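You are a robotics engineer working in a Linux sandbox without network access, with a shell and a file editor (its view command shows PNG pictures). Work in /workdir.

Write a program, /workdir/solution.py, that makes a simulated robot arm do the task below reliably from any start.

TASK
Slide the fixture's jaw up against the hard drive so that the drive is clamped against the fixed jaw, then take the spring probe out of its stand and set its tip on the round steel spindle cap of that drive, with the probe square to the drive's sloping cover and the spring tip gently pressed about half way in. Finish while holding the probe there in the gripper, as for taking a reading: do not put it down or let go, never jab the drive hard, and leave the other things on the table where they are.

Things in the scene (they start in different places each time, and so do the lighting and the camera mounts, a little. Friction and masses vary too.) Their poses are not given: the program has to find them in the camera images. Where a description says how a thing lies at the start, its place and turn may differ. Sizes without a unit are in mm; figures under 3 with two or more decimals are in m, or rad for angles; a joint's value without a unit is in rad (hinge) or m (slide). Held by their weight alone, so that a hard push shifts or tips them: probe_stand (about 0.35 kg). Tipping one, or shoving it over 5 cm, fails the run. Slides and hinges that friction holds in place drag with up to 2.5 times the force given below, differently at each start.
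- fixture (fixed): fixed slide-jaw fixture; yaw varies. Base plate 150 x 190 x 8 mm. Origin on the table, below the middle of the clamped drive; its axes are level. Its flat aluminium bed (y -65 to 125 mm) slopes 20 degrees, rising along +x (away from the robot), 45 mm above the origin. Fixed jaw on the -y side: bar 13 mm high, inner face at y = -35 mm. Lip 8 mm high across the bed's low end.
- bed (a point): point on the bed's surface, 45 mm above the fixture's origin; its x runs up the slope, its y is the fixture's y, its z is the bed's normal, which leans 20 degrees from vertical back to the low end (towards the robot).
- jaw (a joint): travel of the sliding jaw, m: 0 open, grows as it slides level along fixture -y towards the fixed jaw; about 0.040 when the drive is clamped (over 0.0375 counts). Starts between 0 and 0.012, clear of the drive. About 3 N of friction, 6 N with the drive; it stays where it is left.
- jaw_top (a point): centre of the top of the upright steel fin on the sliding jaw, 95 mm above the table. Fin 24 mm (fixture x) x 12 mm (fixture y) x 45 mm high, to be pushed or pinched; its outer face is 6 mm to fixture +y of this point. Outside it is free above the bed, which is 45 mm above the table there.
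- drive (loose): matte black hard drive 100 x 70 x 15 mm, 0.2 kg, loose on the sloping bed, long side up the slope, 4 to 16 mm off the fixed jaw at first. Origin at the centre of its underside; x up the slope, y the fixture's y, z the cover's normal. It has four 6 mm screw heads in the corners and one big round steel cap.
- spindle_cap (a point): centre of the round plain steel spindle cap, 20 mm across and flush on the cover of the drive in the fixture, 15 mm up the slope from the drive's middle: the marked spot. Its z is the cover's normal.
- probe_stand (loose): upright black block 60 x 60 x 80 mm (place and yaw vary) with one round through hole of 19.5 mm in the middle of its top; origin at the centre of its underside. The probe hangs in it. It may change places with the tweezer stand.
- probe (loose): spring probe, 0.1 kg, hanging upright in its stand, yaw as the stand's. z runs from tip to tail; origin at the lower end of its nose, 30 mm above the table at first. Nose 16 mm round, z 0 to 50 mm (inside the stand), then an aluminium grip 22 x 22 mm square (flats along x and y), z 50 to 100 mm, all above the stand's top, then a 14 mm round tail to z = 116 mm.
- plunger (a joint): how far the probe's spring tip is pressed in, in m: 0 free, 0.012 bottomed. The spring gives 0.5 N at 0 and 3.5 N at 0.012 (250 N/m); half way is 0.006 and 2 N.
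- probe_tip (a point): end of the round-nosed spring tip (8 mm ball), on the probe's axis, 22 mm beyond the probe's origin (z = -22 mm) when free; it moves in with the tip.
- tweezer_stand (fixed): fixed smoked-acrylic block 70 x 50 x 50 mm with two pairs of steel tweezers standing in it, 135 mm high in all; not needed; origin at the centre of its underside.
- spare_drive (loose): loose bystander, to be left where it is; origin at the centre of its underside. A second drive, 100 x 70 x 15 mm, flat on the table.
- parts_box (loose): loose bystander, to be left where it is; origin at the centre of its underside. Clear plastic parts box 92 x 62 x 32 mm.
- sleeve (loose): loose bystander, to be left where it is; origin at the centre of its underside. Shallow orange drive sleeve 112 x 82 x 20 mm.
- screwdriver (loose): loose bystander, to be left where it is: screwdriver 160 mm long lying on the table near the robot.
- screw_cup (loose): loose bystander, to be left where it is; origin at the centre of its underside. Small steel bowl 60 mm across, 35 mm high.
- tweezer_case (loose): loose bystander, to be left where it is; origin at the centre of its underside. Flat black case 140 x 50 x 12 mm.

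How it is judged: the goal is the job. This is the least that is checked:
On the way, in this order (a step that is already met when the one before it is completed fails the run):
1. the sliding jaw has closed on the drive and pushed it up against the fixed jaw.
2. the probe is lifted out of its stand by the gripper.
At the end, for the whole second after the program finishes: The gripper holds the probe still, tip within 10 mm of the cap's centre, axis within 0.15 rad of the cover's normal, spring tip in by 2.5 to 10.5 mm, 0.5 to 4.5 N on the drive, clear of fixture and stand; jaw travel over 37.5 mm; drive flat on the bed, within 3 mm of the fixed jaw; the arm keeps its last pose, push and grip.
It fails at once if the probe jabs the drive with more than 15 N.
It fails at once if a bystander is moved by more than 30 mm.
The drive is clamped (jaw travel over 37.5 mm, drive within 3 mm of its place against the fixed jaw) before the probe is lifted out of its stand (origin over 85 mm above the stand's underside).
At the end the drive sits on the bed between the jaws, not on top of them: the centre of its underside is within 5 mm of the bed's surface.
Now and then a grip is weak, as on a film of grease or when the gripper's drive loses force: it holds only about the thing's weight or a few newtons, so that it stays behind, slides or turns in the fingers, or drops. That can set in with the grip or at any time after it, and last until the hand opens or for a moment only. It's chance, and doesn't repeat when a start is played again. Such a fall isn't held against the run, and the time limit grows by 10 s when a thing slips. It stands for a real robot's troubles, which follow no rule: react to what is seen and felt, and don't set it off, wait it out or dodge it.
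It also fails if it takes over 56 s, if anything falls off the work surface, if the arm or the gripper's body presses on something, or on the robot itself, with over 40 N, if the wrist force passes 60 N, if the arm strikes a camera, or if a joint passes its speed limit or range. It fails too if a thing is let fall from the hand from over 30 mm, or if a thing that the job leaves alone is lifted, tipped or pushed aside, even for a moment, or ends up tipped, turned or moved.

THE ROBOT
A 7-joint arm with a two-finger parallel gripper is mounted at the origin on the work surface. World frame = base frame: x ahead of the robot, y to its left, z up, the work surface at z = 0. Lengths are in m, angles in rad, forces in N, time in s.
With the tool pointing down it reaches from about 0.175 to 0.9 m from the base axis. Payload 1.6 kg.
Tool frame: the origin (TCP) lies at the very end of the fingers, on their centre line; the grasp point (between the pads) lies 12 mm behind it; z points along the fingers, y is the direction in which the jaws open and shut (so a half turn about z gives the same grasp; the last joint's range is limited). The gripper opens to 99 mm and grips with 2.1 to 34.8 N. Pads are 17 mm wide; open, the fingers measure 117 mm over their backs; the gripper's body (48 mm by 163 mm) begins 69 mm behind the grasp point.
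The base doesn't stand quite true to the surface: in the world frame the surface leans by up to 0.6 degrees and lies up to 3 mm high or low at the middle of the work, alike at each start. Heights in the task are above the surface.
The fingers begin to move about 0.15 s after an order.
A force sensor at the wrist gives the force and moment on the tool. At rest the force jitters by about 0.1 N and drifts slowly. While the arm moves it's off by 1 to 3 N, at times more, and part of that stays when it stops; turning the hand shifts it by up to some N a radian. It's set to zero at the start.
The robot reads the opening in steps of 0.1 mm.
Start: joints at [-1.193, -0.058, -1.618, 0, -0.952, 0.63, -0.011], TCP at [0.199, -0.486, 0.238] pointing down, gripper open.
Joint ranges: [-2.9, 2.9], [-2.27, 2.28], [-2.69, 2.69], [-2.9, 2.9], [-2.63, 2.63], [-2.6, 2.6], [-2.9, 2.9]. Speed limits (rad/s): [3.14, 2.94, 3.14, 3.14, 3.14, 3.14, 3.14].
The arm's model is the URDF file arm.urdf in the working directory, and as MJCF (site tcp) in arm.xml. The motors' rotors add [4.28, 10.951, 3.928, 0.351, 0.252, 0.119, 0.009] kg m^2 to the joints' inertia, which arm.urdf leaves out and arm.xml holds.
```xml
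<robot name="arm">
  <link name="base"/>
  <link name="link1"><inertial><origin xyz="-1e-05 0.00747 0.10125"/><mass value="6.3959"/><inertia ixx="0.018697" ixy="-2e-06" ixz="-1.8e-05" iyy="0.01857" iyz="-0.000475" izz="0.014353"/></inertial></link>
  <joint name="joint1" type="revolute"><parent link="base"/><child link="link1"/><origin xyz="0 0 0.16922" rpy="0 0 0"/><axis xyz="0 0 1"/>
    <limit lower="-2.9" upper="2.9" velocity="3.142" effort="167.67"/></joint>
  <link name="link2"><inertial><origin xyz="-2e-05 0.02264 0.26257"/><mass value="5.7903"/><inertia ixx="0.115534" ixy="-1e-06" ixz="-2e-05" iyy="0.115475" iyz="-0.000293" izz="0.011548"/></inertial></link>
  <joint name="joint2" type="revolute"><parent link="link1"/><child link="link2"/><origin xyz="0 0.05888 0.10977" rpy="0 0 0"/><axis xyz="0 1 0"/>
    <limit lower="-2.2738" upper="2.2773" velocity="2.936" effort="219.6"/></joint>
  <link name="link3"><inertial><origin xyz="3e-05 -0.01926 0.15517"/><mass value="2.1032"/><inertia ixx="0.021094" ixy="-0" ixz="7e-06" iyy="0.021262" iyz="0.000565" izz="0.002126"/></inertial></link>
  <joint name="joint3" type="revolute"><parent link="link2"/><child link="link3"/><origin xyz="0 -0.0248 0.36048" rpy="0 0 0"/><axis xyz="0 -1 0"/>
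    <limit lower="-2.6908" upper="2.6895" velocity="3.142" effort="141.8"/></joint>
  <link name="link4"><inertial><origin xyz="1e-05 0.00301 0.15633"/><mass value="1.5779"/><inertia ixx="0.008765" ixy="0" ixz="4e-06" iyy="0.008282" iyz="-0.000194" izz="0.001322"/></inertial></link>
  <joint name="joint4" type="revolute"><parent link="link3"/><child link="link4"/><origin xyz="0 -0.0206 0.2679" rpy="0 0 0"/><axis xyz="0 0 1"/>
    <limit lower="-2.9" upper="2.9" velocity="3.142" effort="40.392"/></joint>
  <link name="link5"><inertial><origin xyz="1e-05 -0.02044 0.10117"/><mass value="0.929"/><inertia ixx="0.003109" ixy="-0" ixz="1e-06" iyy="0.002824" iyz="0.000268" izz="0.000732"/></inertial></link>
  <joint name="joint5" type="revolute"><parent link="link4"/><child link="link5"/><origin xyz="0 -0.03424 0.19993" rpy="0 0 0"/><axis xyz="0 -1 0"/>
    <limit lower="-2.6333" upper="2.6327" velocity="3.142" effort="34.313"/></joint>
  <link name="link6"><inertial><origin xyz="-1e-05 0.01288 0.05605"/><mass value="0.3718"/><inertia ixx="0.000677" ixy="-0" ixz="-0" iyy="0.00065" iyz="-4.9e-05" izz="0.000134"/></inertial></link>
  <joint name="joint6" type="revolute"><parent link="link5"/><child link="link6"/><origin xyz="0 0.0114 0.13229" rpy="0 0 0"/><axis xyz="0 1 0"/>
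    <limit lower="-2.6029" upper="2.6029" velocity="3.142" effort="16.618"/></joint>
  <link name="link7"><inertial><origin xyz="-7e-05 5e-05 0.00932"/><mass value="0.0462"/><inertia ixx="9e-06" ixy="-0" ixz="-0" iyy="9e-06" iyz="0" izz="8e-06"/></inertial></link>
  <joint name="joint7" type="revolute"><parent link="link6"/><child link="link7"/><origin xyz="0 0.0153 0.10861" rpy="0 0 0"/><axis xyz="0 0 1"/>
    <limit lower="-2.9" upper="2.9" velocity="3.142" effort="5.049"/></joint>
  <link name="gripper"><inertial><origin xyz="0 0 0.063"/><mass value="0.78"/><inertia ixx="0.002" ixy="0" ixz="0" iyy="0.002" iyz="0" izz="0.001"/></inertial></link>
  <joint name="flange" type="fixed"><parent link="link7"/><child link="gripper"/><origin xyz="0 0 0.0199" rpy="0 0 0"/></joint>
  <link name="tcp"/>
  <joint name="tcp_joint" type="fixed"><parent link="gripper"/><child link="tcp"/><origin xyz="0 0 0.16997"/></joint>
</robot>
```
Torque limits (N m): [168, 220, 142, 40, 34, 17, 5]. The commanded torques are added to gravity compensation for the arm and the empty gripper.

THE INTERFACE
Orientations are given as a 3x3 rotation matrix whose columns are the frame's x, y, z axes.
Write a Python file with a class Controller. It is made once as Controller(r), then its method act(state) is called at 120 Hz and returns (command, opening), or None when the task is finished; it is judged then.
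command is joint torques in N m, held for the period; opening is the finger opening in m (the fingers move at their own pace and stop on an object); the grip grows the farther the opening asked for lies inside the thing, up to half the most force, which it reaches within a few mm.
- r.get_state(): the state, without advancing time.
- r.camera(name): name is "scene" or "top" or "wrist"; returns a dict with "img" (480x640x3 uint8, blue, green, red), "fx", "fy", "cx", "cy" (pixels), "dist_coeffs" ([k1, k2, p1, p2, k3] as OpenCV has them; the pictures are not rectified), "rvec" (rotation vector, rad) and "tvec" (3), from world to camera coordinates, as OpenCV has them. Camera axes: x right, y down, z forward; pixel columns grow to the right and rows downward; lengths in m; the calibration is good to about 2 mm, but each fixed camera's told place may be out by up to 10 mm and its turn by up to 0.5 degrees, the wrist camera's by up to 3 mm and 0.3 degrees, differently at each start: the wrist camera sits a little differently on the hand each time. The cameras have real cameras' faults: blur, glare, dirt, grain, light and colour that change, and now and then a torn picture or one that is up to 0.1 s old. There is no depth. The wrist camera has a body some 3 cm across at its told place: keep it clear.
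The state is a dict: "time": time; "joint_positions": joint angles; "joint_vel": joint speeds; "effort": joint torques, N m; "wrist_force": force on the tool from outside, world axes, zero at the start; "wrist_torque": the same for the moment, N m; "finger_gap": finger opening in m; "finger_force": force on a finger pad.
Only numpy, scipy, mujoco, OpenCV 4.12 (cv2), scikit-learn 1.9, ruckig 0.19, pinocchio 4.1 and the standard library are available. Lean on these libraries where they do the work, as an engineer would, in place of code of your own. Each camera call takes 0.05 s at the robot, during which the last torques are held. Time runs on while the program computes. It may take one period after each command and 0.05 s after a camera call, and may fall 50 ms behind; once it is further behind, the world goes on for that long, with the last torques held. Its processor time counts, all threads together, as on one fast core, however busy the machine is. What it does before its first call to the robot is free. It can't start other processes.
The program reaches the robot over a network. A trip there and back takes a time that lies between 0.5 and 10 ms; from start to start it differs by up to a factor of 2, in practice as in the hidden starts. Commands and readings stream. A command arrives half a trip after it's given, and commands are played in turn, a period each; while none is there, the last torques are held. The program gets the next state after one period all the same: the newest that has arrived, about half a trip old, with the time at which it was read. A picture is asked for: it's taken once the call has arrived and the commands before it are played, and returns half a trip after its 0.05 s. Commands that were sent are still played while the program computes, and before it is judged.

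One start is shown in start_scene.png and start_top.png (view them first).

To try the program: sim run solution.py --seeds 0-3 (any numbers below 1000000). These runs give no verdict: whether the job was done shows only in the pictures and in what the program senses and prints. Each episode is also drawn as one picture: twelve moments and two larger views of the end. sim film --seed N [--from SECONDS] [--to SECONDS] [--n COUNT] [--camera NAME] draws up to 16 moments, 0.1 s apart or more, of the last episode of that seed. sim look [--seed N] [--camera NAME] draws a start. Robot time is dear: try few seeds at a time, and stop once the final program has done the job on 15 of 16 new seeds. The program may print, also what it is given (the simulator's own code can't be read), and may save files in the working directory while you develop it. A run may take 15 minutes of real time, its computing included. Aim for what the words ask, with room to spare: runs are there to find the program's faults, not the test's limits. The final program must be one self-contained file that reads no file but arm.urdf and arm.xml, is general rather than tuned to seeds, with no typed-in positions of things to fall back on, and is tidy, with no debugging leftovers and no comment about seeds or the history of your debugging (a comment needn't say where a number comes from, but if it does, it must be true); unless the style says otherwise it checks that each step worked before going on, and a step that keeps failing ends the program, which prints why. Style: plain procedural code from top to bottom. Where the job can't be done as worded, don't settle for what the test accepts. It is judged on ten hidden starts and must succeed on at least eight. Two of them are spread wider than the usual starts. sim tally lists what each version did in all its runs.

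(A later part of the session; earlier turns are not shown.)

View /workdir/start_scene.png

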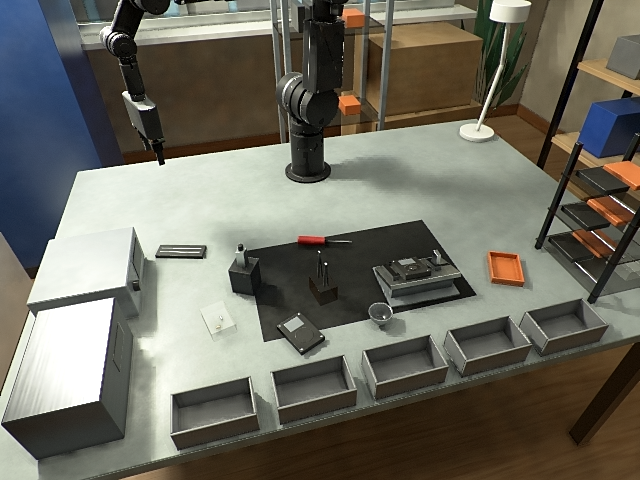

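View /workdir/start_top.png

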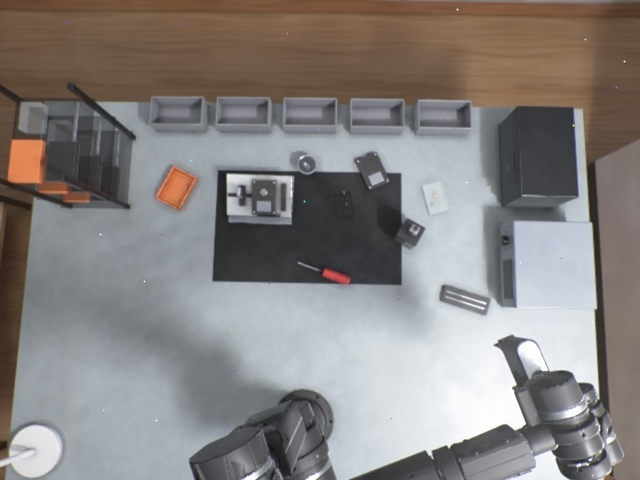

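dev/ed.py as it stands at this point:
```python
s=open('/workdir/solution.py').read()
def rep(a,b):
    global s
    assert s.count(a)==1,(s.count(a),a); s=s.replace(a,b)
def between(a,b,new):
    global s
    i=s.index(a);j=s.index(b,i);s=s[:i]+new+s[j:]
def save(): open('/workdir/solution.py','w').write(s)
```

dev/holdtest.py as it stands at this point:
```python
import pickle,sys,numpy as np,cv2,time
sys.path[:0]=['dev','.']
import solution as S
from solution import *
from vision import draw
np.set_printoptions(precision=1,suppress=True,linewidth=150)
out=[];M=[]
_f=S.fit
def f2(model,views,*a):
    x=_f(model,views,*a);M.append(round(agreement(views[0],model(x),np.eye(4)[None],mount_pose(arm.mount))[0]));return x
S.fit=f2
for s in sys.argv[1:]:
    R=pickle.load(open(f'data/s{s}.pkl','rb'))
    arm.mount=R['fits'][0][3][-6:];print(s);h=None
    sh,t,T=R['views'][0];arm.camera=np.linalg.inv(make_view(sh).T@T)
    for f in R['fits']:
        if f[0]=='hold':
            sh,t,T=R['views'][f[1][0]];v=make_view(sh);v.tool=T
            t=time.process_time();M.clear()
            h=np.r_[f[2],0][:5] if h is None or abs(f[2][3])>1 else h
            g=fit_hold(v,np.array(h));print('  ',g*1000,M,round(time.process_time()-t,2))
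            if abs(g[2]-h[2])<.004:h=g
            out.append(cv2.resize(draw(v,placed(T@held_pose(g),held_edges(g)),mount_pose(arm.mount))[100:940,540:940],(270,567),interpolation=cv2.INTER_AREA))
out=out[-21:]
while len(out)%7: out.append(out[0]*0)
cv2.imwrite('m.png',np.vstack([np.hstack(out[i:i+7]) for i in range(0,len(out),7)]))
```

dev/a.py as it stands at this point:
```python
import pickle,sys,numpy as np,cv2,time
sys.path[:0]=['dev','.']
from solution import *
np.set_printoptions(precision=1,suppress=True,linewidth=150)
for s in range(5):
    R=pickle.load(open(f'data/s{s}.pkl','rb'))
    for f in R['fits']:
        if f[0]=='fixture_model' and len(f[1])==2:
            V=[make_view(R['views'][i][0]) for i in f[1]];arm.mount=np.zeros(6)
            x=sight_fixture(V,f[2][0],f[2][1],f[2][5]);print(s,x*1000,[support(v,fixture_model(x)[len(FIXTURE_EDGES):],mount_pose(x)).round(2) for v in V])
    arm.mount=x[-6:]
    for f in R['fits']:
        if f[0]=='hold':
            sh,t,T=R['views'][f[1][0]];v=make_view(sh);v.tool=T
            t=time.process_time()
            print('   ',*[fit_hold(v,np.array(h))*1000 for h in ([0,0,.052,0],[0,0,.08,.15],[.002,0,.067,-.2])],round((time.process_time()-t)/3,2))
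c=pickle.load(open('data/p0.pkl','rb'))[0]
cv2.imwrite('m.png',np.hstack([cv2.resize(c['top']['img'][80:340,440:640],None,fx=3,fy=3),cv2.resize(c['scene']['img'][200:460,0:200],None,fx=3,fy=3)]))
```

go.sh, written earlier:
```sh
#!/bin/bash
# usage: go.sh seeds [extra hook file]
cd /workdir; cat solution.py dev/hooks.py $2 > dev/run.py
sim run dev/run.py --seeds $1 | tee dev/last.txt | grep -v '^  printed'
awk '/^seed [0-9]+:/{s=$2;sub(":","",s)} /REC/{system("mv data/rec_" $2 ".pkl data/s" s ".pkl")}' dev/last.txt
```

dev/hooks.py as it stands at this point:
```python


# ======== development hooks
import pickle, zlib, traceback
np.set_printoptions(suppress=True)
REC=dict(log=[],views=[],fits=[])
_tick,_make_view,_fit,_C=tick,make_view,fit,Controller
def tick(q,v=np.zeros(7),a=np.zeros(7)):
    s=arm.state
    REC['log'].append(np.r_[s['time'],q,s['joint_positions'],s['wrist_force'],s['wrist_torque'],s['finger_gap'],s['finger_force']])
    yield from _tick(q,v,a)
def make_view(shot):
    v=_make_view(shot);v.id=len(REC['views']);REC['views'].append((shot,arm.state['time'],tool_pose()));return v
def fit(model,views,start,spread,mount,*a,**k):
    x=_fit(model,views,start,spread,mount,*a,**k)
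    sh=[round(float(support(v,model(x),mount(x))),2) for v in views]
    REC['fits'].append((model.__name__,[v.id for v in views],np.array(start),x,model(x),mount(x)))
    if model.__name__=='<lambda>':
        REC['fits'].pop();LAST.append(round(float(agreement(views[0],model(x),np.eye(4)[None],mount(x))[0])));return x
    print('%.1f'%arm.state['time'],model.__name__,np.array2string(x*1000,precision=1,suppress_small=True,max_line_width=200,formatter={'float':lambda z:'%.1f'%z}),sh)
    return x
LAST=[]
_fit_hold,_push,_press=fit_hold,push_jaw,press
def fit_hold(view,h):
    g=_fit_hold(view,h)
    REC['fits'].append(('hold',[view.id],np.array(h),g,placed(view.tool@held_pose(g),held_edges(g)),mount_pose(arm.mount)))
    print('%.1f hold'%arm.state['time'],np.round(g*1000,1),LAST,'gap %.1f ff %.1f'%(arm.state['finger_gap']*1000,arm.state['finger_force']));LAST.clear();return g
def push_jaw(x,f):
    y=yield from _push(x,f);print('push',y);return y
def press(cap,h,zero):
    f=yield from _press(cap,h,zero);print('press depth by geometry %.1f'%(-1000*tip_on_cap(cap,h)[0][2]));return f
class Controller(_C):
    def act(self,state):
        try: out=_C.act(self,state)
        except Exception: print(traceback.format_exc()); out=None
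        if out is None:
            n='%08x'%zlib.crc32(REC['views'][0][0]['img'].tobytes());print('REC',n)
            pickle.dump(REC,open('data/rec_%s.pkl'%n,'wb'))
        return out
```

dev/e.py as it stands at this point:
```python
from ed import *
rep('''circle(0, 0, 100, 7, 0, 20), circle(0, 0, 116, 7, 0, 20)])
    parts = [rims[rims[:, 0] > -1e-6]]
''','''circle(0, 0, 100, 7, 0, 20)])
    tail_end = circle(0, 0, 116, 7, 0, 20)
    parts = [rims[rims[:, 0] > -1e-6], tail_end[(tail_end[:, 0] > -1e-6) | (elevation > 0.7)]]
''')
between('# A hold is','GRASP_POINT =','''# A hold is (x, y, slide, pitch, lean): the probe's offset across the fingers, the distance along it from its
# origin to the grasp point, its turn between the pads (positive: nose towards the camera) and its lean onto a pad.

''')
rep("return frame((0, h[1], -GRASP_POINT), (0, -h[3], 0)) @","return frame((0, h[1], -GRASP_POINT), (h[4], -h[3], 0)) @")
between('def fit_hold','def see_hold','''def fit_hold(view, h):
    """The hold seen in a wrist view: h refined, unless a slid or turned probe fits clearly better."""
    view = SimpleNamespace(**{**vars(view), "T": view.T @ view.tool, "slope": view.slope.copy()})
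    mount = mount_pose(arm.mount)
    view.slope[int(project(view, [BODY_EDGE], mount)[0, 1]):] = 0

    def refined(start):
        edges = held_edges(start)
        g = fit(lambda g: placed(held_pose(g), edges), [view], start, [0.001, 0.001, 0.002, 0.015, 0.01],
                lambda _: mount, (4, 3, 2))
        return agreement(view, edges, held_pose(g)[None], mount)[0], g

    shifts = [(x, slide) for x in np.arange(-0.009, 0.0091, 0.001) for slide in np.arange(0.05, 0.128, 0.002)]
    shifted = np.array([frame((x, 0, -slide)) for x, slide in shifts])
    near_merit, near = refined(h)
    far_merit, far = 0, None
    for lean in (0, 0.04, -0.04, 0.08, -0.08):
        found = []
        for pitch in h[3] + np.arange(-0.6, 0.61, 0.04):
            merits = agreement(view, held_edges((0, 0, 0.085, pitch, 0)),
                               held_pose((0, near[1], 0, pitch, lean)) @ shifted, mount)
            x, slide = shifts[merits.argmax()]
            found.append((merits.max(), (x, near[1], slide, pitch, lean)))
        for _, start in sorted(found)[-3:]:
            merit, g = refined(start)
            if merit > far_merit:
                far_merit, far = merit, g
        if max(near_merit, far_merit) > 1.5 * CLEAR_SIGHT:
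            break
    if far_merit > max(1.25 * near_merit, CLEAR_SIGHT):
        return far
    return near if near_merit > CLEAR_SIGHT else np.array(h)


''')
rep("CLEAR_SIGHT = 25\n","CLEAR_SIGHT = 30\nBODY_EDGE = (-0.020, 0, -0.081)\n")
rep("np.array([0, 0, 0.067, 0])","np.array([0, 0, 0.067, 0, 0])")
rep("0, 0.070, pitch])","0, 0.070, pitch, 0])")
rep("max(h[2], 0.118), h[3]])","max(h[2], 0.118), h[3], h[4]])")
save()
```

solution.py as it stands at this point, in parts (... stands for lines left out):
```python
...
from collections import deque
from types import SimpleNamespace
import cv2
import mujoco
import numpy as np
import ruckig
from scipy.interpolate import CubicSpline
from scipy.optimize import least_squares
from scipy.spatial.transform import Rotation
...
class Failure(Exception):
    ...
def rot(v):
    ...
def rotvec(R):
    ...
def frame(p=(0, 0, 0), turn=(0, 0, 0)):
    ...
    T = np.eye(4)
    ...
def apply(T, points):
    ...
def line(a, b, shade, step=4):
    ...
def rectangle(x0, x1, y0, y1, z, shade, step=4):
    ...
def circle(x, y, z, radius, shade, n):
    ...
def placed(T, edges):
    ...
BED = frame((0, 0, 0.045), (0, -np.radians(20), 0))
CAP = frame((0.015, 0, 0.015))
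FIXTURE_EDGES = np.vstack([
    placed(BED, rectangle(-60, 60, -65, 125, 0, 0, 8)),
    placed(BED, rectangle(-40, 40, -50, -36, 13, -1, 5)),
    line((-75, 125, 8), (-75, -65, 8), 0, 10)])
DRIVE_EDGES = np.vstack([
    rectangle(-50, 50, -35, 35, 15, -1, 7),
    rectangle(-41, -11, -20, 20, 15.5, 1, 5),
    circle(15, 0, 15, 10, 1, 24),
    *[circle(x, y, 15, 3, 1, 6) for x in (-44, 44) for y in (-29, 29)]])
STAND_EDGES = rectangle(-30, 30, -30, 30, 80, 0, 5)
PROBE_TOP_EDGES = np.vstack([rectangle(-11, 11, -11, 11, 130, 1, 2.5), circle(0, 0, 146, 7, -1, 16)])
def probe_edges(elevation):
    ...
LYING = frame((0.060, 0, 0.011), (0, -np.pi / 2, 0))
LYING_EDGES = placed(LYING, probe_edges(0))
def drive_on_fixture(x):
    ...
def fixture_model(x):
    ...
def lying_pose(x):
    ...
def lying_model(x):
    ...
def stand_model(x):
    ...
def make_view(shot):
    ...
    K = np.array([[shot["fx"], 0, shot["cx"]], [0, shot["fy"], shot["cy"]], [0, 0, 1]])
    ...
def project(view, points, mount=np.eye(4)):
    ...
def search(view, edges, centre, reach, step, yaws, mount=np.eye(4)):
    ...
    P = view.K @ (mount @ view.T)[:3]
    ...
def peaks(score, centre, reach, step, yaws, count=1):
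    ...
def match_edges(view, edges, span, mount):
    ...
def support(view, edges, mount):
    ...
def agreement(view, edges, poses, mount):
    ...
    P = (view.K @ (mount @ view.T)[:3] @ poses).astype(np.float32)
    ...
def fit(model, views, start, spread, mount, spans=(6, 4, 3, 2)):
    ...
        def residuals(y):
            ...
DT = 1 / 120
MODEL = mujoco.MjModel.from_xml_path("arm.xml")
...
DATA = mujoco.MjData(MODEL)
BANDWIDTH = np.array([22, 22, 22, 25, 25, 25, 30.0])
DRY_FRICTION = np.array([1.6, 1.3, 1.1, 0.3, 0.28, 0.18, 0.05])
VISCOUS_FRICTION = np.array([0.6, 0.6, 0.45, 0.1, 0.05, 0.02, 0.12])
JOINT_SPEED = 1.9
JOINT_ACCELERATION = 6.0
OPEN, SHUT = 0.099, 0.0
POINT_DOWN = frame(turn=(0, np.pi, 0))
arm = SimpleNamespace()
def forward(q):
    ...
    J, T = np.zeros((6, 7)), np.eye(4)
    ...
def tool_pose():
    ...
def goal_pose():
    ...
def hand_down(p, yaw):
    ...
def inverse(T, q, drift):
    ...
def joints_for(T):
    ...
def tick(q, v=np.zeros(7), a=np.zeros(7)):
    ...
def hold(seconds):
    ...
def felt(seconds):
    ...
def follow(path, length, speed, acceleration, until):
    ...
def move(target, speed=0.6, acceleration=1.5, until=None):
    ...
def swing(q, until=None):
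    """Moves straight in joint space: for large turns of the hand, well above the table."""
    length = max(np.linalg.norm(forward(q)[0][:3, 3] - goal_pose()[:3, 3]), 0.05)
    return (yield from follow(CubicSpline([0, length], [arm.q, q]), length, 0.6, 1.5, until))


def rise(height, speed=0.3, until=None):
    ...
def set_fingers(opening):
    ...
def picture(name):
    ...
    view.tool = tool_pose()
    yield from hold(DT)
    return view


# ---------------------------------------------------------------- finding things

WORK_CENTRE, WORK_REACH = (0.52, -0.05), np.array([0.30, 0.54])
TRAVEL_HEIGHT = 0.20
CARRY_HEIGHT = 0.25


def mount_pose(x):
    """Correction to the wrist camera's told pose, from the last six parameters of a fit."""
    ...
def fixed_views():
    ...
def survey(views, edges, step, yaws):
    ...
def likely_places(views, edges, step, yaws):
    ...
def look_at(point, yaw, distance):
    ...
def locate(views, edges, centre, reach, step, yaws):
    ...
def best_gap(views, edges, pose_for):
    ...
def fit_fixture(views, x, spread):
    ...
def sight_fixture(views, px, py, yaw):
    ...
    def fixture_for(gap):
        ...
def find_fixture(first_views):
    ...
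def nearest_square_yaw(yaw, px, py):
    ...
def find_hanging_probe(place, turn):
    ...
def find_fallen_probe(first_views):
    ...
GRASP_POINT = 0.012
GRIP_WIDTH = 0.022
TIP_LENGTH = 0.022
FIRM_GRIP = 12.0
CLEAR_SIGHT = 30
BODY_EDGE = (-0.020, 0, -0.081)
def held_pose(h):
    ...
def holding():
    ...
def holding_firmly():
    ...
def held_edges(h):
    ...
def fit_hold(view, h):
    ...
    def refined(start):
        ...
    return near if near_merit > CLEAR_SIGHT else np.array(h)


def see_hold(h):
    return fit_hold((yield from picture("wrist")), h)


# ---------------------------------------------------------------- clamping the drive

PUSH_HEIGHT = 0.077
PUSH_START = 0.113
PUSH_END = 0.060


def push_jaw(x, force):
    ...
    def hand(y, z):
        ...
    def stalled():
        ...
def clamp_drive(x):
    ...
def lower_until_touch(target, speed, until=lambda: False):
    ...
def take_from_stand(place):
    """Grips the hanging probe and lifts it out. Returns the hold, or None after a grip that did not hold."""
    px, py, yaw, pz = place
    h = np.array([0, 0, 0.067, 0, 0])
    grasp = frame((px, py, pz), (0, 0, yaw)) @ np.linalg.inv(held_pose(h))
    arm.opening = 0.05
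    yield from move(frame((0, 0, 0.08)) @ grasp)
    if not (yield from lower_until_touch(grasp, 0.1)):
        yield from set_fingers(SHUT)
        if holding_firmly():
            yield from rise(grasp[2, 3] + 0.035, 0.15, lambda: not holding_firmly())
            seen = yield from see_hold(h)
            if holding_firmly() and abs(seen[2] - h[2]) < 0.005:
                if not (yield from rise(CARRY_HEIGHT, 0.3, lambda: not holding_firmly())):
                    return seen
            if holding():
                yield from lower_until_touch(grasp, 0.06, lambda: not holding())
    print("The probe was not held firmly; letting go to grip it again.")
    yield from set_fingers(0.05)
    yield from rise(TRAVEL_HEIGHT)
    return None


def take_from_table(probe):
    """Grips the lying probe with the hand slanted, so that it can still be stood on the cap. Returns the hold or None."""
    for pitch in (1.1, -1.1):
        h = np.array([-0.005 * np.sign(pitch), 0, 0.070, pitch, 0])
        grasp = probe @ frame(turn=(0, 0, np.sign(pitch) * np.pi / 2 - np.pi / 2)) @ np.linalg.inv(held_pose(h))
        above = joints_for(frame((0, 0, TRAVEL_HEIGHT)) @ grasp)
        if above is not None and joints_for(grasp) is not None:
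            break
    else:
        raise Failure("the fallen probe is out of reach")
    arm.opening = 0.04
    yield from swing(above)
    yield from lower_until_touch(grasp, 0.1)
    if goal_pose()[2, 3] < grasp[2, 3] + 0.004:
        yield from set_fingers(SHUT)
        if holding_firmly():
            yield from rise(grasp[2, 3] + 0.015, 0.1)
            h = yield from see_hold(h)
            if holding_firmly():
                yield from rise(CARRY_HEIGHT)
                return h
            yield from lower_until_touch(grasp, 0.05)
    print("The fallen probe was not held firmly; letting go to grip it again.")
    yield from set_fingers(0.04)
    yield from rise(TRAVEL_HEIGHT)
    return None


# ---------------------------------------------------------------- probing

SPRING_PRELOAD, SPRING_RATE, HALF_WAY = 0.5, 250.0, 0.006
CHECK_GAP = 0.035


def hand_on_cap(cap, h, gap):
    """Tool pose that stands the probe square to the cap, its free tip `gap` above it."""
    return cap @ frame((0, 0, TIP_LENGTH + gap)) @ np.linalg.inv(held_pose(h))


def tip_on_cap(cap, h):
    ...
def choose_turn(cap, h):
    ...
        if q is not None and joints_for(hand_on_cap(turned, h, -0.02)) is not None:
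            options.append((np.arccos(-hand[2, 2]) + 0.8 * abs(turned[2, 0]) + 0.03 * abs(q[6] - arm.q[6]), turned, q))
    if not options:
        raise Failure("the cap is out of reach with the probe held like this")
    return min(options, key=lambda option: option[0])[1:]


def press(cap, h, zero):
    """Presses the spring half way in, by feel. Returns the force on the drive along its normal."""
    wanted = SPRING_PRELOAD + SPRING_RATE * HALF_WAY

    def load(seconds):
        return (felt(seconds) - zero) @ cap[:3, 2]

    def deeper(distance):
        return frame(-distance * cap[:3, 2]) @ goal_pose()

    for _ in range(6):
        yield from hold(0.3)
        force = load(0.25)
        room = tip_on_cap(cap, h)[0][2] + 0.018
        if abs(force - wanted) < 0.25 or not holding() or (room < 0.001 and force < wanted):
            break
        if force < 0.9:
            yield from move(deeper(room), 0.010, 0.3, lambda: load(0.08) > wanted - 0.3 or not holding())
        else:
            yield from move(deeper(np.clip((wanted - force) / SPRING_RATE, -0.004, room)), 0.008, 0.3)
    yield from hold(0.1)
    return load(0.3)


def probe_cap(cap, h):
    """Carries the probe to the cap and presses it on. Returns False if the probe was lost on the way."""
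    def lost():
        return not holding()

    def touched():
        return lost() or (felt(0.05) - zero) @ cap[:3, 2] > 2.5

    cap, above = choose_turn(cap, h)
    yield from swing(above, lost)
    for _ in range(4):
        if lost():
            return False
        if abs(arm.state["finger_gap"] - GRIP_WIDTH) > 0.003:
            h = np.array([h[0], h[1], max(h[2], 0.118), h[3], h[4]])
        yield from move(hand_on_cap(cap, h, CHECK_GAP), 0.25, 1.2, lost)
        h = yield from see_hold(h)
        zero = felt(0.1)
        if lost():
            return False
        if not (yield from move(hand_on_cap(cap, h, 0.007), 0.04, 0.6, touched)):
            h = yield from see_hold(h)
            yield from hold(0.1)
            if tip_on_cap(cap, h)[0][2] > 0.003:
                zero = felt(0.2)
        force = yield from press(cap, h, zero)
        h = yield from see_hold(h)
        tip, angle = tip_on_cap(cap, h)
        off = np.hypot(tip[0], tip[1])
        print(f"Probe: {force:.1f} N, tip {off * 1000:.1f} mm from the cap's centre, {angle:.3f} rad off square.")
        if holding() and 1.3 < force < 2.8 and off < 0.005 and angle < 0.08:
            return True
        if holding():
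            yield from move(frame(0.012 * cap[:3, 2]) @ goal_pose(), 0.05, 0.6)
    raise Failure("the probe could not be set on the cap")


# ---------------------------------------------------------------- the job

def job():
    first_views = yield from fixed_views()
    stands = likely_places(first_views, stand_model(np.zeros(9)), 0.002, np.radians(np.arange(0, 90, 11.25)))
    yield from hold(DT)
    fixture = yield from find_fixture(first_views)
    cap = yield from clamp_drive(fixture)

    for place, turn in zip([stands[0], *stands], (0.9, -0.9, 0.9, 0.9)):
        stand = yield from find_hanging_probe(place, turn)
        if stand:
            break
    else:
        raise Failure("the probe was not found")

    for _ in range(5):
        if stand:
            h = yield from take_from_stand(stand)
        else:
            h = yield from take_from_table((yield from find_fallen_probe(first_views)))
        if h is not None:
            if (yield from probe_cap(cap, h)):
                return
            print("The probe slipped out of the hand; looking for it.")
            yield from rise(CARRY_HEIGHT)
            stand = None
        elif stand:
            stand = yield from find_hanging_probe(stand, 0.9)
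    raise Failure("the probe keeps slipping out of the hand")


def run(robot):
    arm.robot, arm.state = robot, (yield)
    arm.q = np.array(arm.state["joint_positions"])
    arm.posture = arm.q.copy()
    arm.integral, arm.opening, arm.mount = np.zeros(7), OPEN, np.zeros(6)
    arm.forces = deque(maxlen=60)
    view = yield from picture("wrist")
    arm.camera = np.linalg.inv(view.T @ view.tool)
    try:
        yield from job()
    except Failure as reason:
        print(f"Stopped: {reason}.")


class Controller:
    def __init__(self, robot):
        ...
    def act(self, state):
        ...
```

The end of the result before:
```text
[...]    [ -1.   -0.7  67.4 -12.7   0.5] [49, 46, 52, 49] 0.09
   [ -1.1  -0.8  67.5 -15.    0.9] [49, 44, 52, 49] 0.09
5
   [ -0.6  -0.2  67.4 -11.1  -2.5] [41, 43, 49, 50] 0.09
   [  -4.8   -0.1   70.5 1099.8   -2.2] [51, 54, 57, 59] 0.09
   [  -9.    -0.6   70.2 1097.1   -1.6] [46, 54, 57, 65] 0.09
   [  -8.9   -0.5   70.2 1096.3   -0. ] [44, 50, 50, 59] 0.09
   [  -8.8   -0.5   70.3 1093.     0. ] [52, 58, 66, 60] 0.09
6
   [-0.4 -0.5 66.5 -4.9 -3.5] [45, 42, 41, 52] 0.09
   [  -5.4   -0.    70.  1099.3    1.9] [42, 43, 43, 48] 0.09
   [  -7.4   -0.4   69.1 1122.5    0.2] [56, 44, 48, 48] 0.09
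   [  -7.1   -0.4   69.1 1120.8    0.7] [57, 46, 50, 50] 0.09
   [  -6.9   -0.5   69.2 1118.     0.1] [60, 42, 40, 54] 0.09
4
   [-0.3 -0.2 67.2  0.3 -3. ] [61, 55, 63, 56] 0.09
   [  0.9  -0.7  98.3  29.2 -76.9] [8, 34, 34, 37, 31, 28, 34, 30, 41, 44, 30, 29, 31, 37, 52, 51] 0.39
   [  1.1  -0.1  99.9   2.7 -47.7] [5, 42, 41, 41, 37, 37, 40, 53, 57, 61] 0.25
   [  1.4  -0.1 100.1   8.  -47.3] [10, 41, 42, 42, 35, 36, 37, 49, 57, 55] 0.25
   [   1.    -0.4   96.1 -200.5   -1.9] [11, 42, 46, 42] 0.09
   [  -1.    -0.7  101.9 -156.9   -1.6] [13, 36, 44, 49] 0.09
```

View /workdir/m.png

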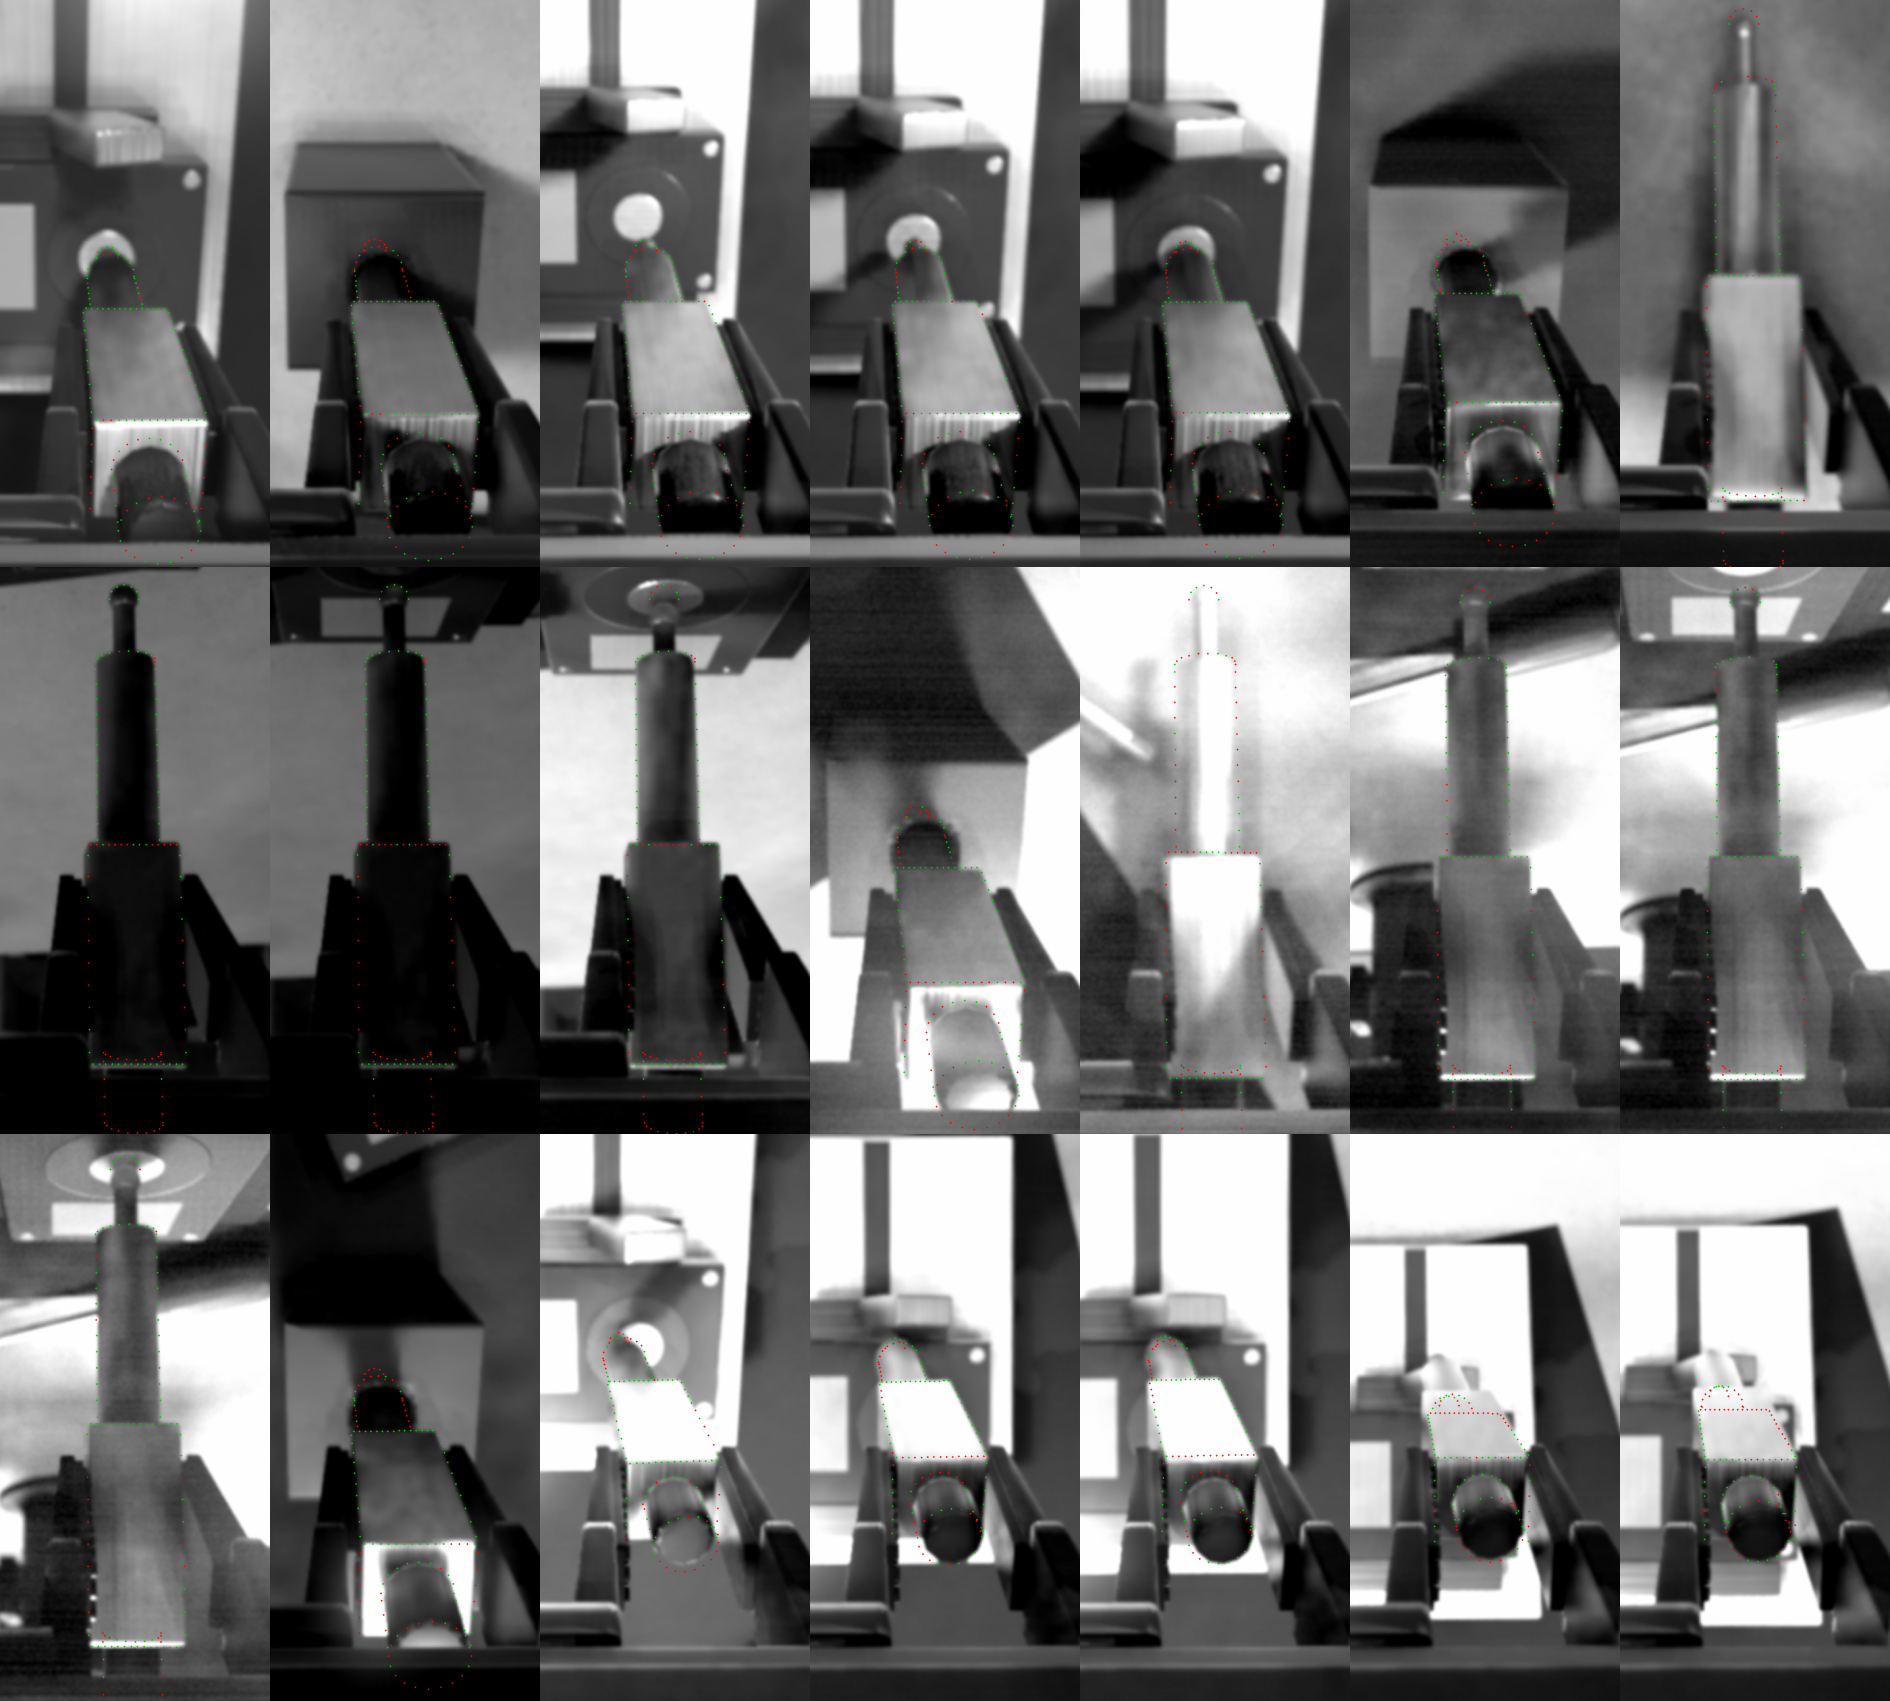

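```bash
cd /workdir; cat > dev/e.py <<'E'
from ed import *
between('def fit_hold','# ---------------------------------------------------------------- clamping','''def fit_hold(view, h):
    """The hold seen in a wrist view: h refined, unless a slid or turned probe fits clearly better."""
    view = SimpleNamespace(**{**vars(view), "T": view.T @ view.tool, "slope": view.slope.copy()})
    mount = mount_pose(arm.mount)
    view.slope[int(project(view, [BODY_EDGE], mount)[0, 1]):] = 0

    def refined(start):
        edges = held_edges(start)
        g = fit(lambda g: placed(held_pose(g), edges), [view], start, [0.001, 0.001, 0.002, 0.015, 0.01],
                lambda _: mount, (4, 3, 2))
        return agreement(view, edges, held_pose(g)[None], mount)[0] - TURN_DOUBT * abs(g[3] - h[3]), g

    near_merit, near = refined(h)
    shifts = [(h[0] + x, z) for x in np.arange(-0.008, 0.0081, 0.001) for z in np.arange(0.05, 0.128, 0.002)]
    shifted = np.array([frame((x, 0, -z)) for x, z in shifts])
    starts = []
    for lean in (0,) if near_merit > CLEAR_SIGHT else (0, 0.04, -0.04, 0.08, -0.08):
        for pitch in h[3] + np.arange(-0.6, 0.61, 0.04):
            merits = agreement(view, held_edges((0, 0, 0.085, pitch, 0)),
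                               held_pose((0, near[1], 0, pitch, lean)) @ shifted, mount)
            x, slide = shifts[merits.argmax()]
            starts.append((merits.max() - TURN_DOUBT * abs(pitch - h[3]), (x, near[1], slide, pitch, lean)))
    far_merit, far = max((refined(start) for _, start in sorted(starts)[-5:]), key=lambda result: result[0])
    if far_merit > max(1.3 * near_merit, CLEAR_SIGHT):
        return far
    return near if near_merit > CLEAR_SIGHT else np.array(h)


def has_slipped(before, after):
    return abs(after[2] - before[2]) > 0.005 or abs(after[3] - before[3]) > 0.06


def see_hold(h):
    """The present hold, given the last one known. A slip is believed only if a second picture shows one too."""
    seen = fit_hold((yield from picture("wrist")), h)
    if has_slipped(h, seen):
        seen = fit_hold((yield from picture("wrist")), h)
    return seen


''')
rep("CLEAR_SIGHT = 30\n","CLEAR_SIGHT = 33  # least agreement at which a hold is believed\nTURN_DOUBT = 25  # agreement that a hold forfeits per rad of turn from the last one\n")
rep("BODY_EDGE = (-0.020, 0, -0.081)","BODY_EDGE = (-0.020, 0, -0.081)  # in the wrist picture the gripper's body hides what is below this tool point")
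rep("if holding_firmly() and abs(seen[2] - h[2]) < 0.005:","if holding_firmly() and not has_slipped(h, seen):")
rep("for pitch in (1.1, -1.1):","for pitch in (1.2, -1.1):")
rep("length, 0.6, 1.5, until))","length, 0.5, 1.2, until))")
rep("WORK_CENTRE, WORK_REACH = (0.52, -0.05), np.array([0.30, 0.54])","WORK_CENTRE, WORK_REACH = (0.48, -0.02), np.array([0.336, 0.564])")
between('def press(','def run(','''def press(cap, h, zero):
    """Presses the spring half way in, by feel."""
    wanted = SPRING_PRELOAD + SPRING_RATE * HALF_WAY

    def load(seconds):
        return (felt(seconds) - zero) @ cap[:3, 2]

    def deeper(distance):
        return frame(-distance * cap[:3, 2]) @ goal_pose()

    for _ in range(6):
        force = load(0.25)
        room = tip_on_cap(cap, h)[0][2] + DEEPEST
        if abs(force - wanted) < 0.2 or not holding() or (room < 0.001 and force < wanted):
            return
        if force < 0.9:
            yield from move(deeper(room), 0.010, 0.3, lambda: load(0.08) > wanted - 0.25 or not holding())
        else:
            yield from move(deeper(np.clip((wanted - force) / SPRING_RATE, -0.004, room)), 0.008, 0.3)
        yield from hold(0.3)


def set_on_cap(cap, h):
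    """From just above the cap: lines the probe up and presses it on. Returns the hold and the force on the drive."""
    def touched():
        change = felt(0.05) - zero
        return not holding() or change @ cap[:3, 2] > 2.5 or np.linalg.norm(change) > 6

    h = yield from see_hold(h)
    zero = felt(0.12)
    if tip_on_cap(cap, h)[0][2] < 0.001:
        zero -= PROBE_WEIGHT * cap[:3, 2]  # it has slid down and stands on the drive
    elif not (yield from move(hand_on_cap(cap, h, 0.007), 0.04, 0.6, touched)):
        h = yield from see_hold(h)
        yield from hold(0.1)
        if tip_on_cap(cap, h)[0][2] > 0.003:
            zero = felt(0.2)
    yield from press(cap, h, zero)
    h = yield from see_hold(h)
    yield from hold(0.15)
    return h, (felt(0.25) - zero) @ cap[:3, 2]


def probe_cap(cap, h):
    """Carries the probe to the cap and presses it on. Returns False if the probe was lost on the way."""
    def lost():
        return not holding()

    cap, above = choose_turn(cap, h)
    yield from swing(above, lost)
    if abs(arm.state["finger_gap"] - GRIP_WIDTH) > 0.003:
        h = np.array([h[0], h[1], HELD_BY_TAIL, h[3], h[4]])
    if lost() or (yield from move(hand_on_cap(cap, h, CHECK_GAP), 0.25, 1.2, lost)):
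        return False
    for attempt in range(4):
        if attempt:
            yield from move(frame(0.015 * cap[:3, 2]) @ goal_pose(), 0.05, 0.6)
        h, force = yield from set_on_cap(cap, h)
        if lost():
            return False
        tip, angle = tip_on_cap(cap, h)
        off = np.hypot(tip[0], tip[1])
        felt_depth = (force - SPRING_PRELOAD) / SPRING_RATE
        print(f"Probe: {force:.1f} N, spring in {felt_depth * 1000:.1f} mm by feel and {-tip[2] * 1000:.1f} mm by sight, "
              f"tip {off * 1000:.1f} mm off centre, {angle:.2f} rad off square.")
        if abs(felt_depth - HALF_WAY) < 0.003 and abs(felt_depth + tip[2]) < 0.006 and off < 0.006 and angle < 0.1:
            return True
    raise Failure("the probe could not be set on the cap")


# ---------------------------------------------------------------- the job

def job():
    first_views = yield from fixed_views()
    stands = likely_places(first_views, stand_model(np.zeros(9)), 0.002, np.radians(np.arange(0, 90, 11.25)))
    yield from hold(DT)
    fixture = yield from find_fixture(first_views)
    cap = yield from clamp_drive(fixture)

    for place, turn in zip([stands[0], *stands], (0.9, -0.9, 0.9, 0.9)):
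        stand = yield from find_hanging_probe(place, turn)
        if stand:
            break
    else:
        raise Failure("the probe was not found")

    for _ in range(5):
        if stand:
            h = yield from take_from_stand(stand)
        else:
            h = yield from take_from_table((yield from find_fallen_probe(first_views)))
        if h is not None:
            if (yield from probe_cap(cap, h)):
                return
            print("The probe slipped out of the hand; looking for it.")
            yield from rise(CARRY_HEIGHT)
        over_stand = stand and np.linalg.norm(goal_pose()[:2, 3] - stand[:2]) < 0.05
        stand = (yield from find_hanging_probe(stand, 0.9)) if over_stand else None
    raise Failure("the probe keeps slipping out of the hand")


''')
rep("CHECK_GAP = 0.035\n","""PROBE_WEIGHT = 0.95
CHECK_GAP = 0.035  # a probe still held by its grip cannot have slid far enough to bottom its spring from here
DEEPEST = 0.018  # how far past the expected touch the hand feels for the cap
HELD_BY_TAIL = 0.118
""")
save()
s=open('/workdir/dev/hooks.py').read()
i=s.index('def press(');j=s.index('class Controller(_C)');s=s[:i]+s[j:]
open('/workdir/dev/hooks.py','w').write(s)
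E
python3 dev/e.py; python3 dev/holdtest.py 2 5 6 4
cat > dev/a.py <<'E'
import pickle,numpy as np,glob,os,sys
sys.path[:0]=['.']
from solution import *
for f in sorted(glob.glob('data/fix_*'),key=os.path.getmtime):
    c=pickle.load(open(f,'rb'));V=[make_view(c[k]) for k in('top','scene')]
    a=likely_places(V,fixture_model([0]*7+[.01,0])[::2],.004,np.radians(np.arange(-56,57,8)));b=likely_places(V,stand_model(np.zeros(9)),.002,np.radians(np.arange(0,90,11.25)))
    print(*['(%.3f %.3f %4.0f) %.2f/%.2f'%(p[0][0],p[0][1],np.degrees(p[0][2]),p[0][3],p[1][3]) for p in(a,b)])
E
python3 dev/a.py
(cat dev/loosen.py; echo "DELAY,SPAN=1.0,0.07") > dev/x.py; dev/go.sh 7-9 dev/x.py
```

```text
2
   [-0.8  0.5 66.5 -6.1 -0.2] [43, 42, 44, 49, 48, 50] 0.1
   [ -1.1   0.2  67.5 -10.3   2.9] [59, 40, 44, 47, 47, 61] 0.1
   [ -1.3   0.2  68.1 -13.9   3.4] [68, 43, 52, 56, 58, 68] 0.11
   [ -1.5   0.2  68.3 -16.2   4.1] [71, 44, 56, 58, 72, 71] 0.11
5
   [ -0.6  -0.2  67.4 -11.1  -2.5] [41, 36, 40, 43, 49, 50] 0.11
   [  -4.8   -0.1   70.5 1099.8   -2.2] [51, 54, 58, 53, 57, 59] 0.1
   [  -8.8   -0.6   70.2 1095.8   -1.4] [46, 42, 54, 52, 56, 66] 0.11
   [  -8.6   -0.5   70.3 1094.4    0. ] [44, 48, 47, 50, 49, 60] 0.11
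   [  -4.4   -0.1   70.3 1092.1    0.1] [52, 51, 59, 59, 61, 66] 0.11
6
   [-0.4 -0.5 66.5 -4.9 -3.5] [45, 31, 40, 42, 41, 52] 0.1
   [  -5.4   -0.    70.  1099.3    1.9] [42, 47, 43, 43, 40, 48] 0.1
   [  -7.4   -0.4   69.1 1122.5    0.2] [56, 46, 48, 43, 48, 48] 0.1
   [  -7.1   -0.4   69.1 1120.8    0.7] [57, 42, 41, 45, 52, 52] 0.1
   [  -6.9   -0.5   69.2 1118.     0.1] [60, 53, 42, 41, 40, 55] 0.1
4
   [-0.3 -0.2 67.2  0.3 -3. ] [61, 44, 62, 55, 56, 63] 0.1
   [  0.7  -0.7  98.5  29.7 -76.8] [8, 42, 41, 46, 52, 51] 0.29
   [  4.5  -0.1  91.6   2.8 -72.8] [5, 50, 58, 57, 64, 64] 0.3
   [  3.7   0.   93.1  28.2 -73.7] [10, 49, 57, 56, 68, 66] 0.28
   [ -0.3  -0.6 101.8 -45.  -41.6] [11, 44, 44, 46, 46, 57] 0.28
   [ -2.1  -1.  104.    0.7 -36.4] [13, 47, 44, 45, 48, 55] 0.28
(0.488 0.056    0) 0.77/0.43 (0.542 -0.398    0) 0.85/0.54
(0.592 0.064  -16) 0.74/0.36 (0.458 -0.404    0) 0.83/0.50
(0.660 -0.036  -24) 0.87/0.44 (0.394 -0.422   22) 0.85/0.57
(0.624 0.200   16) 0.86/0.38 (0.536 -0.152   79) 0.99/0.50
(0.560 0.152  -16) 0.83/0.42 (0.600 -0.142    0) 1.02/0.49
(0.540 -0.044   -8) 0.83/0.34 (0.408 -0.202   56) 0.88/0.55
(0.480 0.208   -8) 0.78/0.35 (0.598 -0.118    0) 0.88/0.52
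(0.532 0.156   -8) 0.65/0.41 (0.576 -0.208   68) 0.99/0.58
(0.504 0.000  -16) 0.94/0.41 (0.600 -0.324    0) 0.85/0.50
(0.528 0.148    8) 0.82/0.42 (0.406 -0.158   68) 0.97/0.52
(0.516 0.140    8) 0.69/0.39 (0.450 -0.424   56) 0.62/0.48
(0.628 0.084  -16) 0.77/0.34 (0.366 -0.448   11) 0.71/0.47
(0.544 0.248  -16) 0.79/0.39 (0.412 -0.212   56) 0.91/0.51
(0.540 0.148   -8) 0.79/0.41 (0.386 -0.328   56) 0.77/0.53
(0.472 0.024   16) 0.78/0.36 (0.444 -0.224   11) 0.80/0.51
(0.656 0.116  -16) 0.83/0.38 (0.628 -0.214    0) 1.04/0.54
(0.608 0.088   -8) 0.87/0.39 (0.476 -0.278   68) 0.85/0.45
(0.584 0.116   -8) 0.80/0.38 (0.550 -0.418   56) 0.85/0.51
(0.460 0.184  -16) 0.83/0.35 (0.430 -0.208   34) 0.88/0.48
(0.604 0.140  -16) 0.88/0.39 (0.560 -0.220   79) 0.98/0.51
(0.484 -0.032    0) 0.85/0.40 (0.602 -0.244   79) 0.91/0.53
(0.620 0.228  -16) 0.74/0.42 (0.580 -0.422   34) 0.72/0.49
(0.592 0.168    8) 0.78/0.37 (0.480 -0.252    0) 0.91/0.54
(0.560 0.060  -16) 0.90/0.39 (0.438 -0.206   56) 0.95/0.54
seed 7: ran (24.02 s, 1.25 s of it while the program computed)
  peaks (forces smoothed over 0.04 s; joint_speed as a share of its limit): {'wrist_N': 21.71, 'joint_speed': 0.61}
    3.9 fixture_model [533.7 162.4 0.4 -0.3 3.8 -190.4 -2.7 3.8 1.3 -1.1 0.3 -0.0 -0.8 -0.5 0.1] [0.75, 0.75]
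    push 0.05983183535561498
    10.0 fixture_model [533.8 162.5 0.5 -0.4 4.2 -190.5 -3.0 -0.4 0.5 -1.1 0.3 -0.0 -0.8 -0.5 0.1] [0.76]
    12.5 stand_model [578.6 -207.2 -0.6 -0.6 -0.5 -297.0 -0.5 0.2 6.7 -1.3 0.4 0.0 -0.9 -0.6 0.1] [0.82, 0.82]
    15.2 hold [ -0.7   0.2  67.4 -13.9  -1. ] [54, 41, 47, 51, 55, 49] gap 21.9 ff 17.4
    18.2 hold [ -1.5  -0.1  76.   -4.7 -29.8] [31, 56, 51, 57, 56, 56] gap 22.0 ff 17.2
    18.8 hold [ -1.5  -0.1  76.   -5.  -29.8] [32, 45, 53, 57, 55, 56] gap 22.0 ff 17.2
    20.0 hold [ -1.6  -0.2  76.1  -2.  -24.5] [59, 37, 45, 47, 55, 58] gap 22.0 ff 17.2
    22.5 hold [ -1.5  -0.2  76.2  -1.3 -20.3] [60, 43, 54, 56, 56, 59] gap 22.0 ff 17.2
    Probe: 1.9 N, spring in 5.5 mm by feel and 9.9 mm by sight, tip 1.2 mm off centre, 0.01 rad off square.
    REC 81b5ef02
seed 8: ran (31.31 s, 1.53 s of it while the program computed)
  peaks (forces smoothed over 0.04 s; joint_speed as a share of its limit): {'wrist_N': 20.73, 'joint_speed': 0.61}
    3.9 fixture_model [528.0 151.7 -0.1 -2.8 2.6 203.3 -2.4 8.4 -4.7 -1.0 1.0 0.3 -1.3 0.0 0.2] [0.78, 0.58]
    push 0.05924784898519009
    9.9 fixture_model [527.9 152.1 -0.2 -3.1 2.8 203.3 -2.7 -1.2 -7.2 -1.0 1.0 0.3 -1.3 0.0 0.2] [0.7]
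    12.3 stand_model [404.5 -153.5 -1.4 -0.1 0.2 -380.9 0.3 -0.1 8.3 -1.1 1.0 0.4 -1.4 -0.1 0.2] [0.77, 0.95]
    15.0 hold [-3.8  0.2 72.1  1.7 -4.4] [38, 36, 38, 47, 44, 51] gap 21.9 ff 17.4
    15.3 hold [-3.8  0.1 72.1  1.5 -2.8] [37, 39, 42, 45, 49, 46] gap 21.9 ff 17.4
    The probe was not held firmly; letting go to grip it again.
    19.8 stand_model [404.5 -153.4 -1.5 -0.1 0.2 -380.8 0.3 -0.0 7.9 -1.1 1.0 0.4 -1.4 -0.1 0.2] [0.79, 0.91]
    22.4 hold [-3.8  0.2 72.1  1.3 -3.9] [38, 36, 37, 46, 51, 46] gap 21.9 ff 17.4
    22.7 hold [-0.5  0.3 67.  -4.4  2.2] [39, 35, 45, 50, 42, 45] gap 21.9 ff 17.4
    25.7 hold [ -1.5  -0.   77.7   0.6 -10.2] [20, 43, 43, 56, 51, 60] gap 22.0 ff 17.2
    26.2 hold [ -1.5  -0.   77.7   0.7 -10. ] [19, 47, 46, 53, 57, 60] gap 22.0 ff 17.2
    27.3 hold [ -1.6  -0.1  77.8   1.5 -12.6] [62, 45, 44, 53, 54, 63] gap 22.0 ff 17.2
    29.8 hold [ -1.6  -0.1  77.9   2.4 -12.4] [62, 49, 49, 59, 56, 63] gap 22.0 ff 17.2
    Probe: 2.1 N, spring in 6.4 mm by feel and 9.4 mm by sight, tip 0.2 mm off centre, 0.00 rad off square.
    REC edd2534e
seed 9: ran (24.16 s, 1.26 s of it while the program computed)
  peaks (forces smoothed over 0.04 s; joint_speed as a share of its limit): {'wrist_N': 20.84, 'joint_speed': 0.61}
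    3.9 fixture_model [509.5 135.7 -0.1 -0.9 1.0 194.7 -2.3 14.2 0.2 0.6 -0.2 -0.1 0.3 0.6 0.0] [0.81, 0.8]
    push 0.05984032330073618
    9.9 fixture_model [509.5 135.8 -0.1 -1.0 1.1 194.9 -2.4 -0.3 0.0 0.6 -0.2 -0.1 0.3 0.6 0.0] [0.75]
    12.7 stand_model [439.6 -428.8 -0.2 -0.3 0.2 -594.0 -0.1 0.1 -1.6 0.5 -0.2 -0.0 0.2 0.5 0.0] [0.94, 0.94]
    15.3 hold [-1.  -0.2 66.1  5.3 -0.8] [36, 40, 49, 48, 45, 49] gap 21.9 ff 17.4
    18.7 hold [-1.2 -0.4 77.9  6.5  0.7] [17, 54, 48, 58, 53, 64] gap 21.9 ff 17.4
    19.2 hold [-1.2 -0.4 77.9  6.4  0.4] [18, 49, 55, 59, 55, 64] gap 21.9 ff 17.4
    20.3 hold [-1.3 -0.5 78.   7.2 -0.5] [64, 49, 47, 56, 69, 67] gap 21.9 ff 17.4
    22.6 hold [-1.3 -0.4 78.2  3.3 -0.1] [60, 39, 50, 51, 53, 62] gap 21.9 ff 17.4
    Probe: 1.9 N, spring in 5.7 mm by feel and 8.1 mm by sight, tip 0.4 mm off centre, 0.00 rad off square.
    REC 5b443dd6
seed 7 drawn, picture: /workdir/pics/film_38_7.png
seed 8 drawn, picture: /workdir/pics/film_38_8.png
seed 9 drawn, picture: /workdir/pics/film_38_9.png
3 run
```

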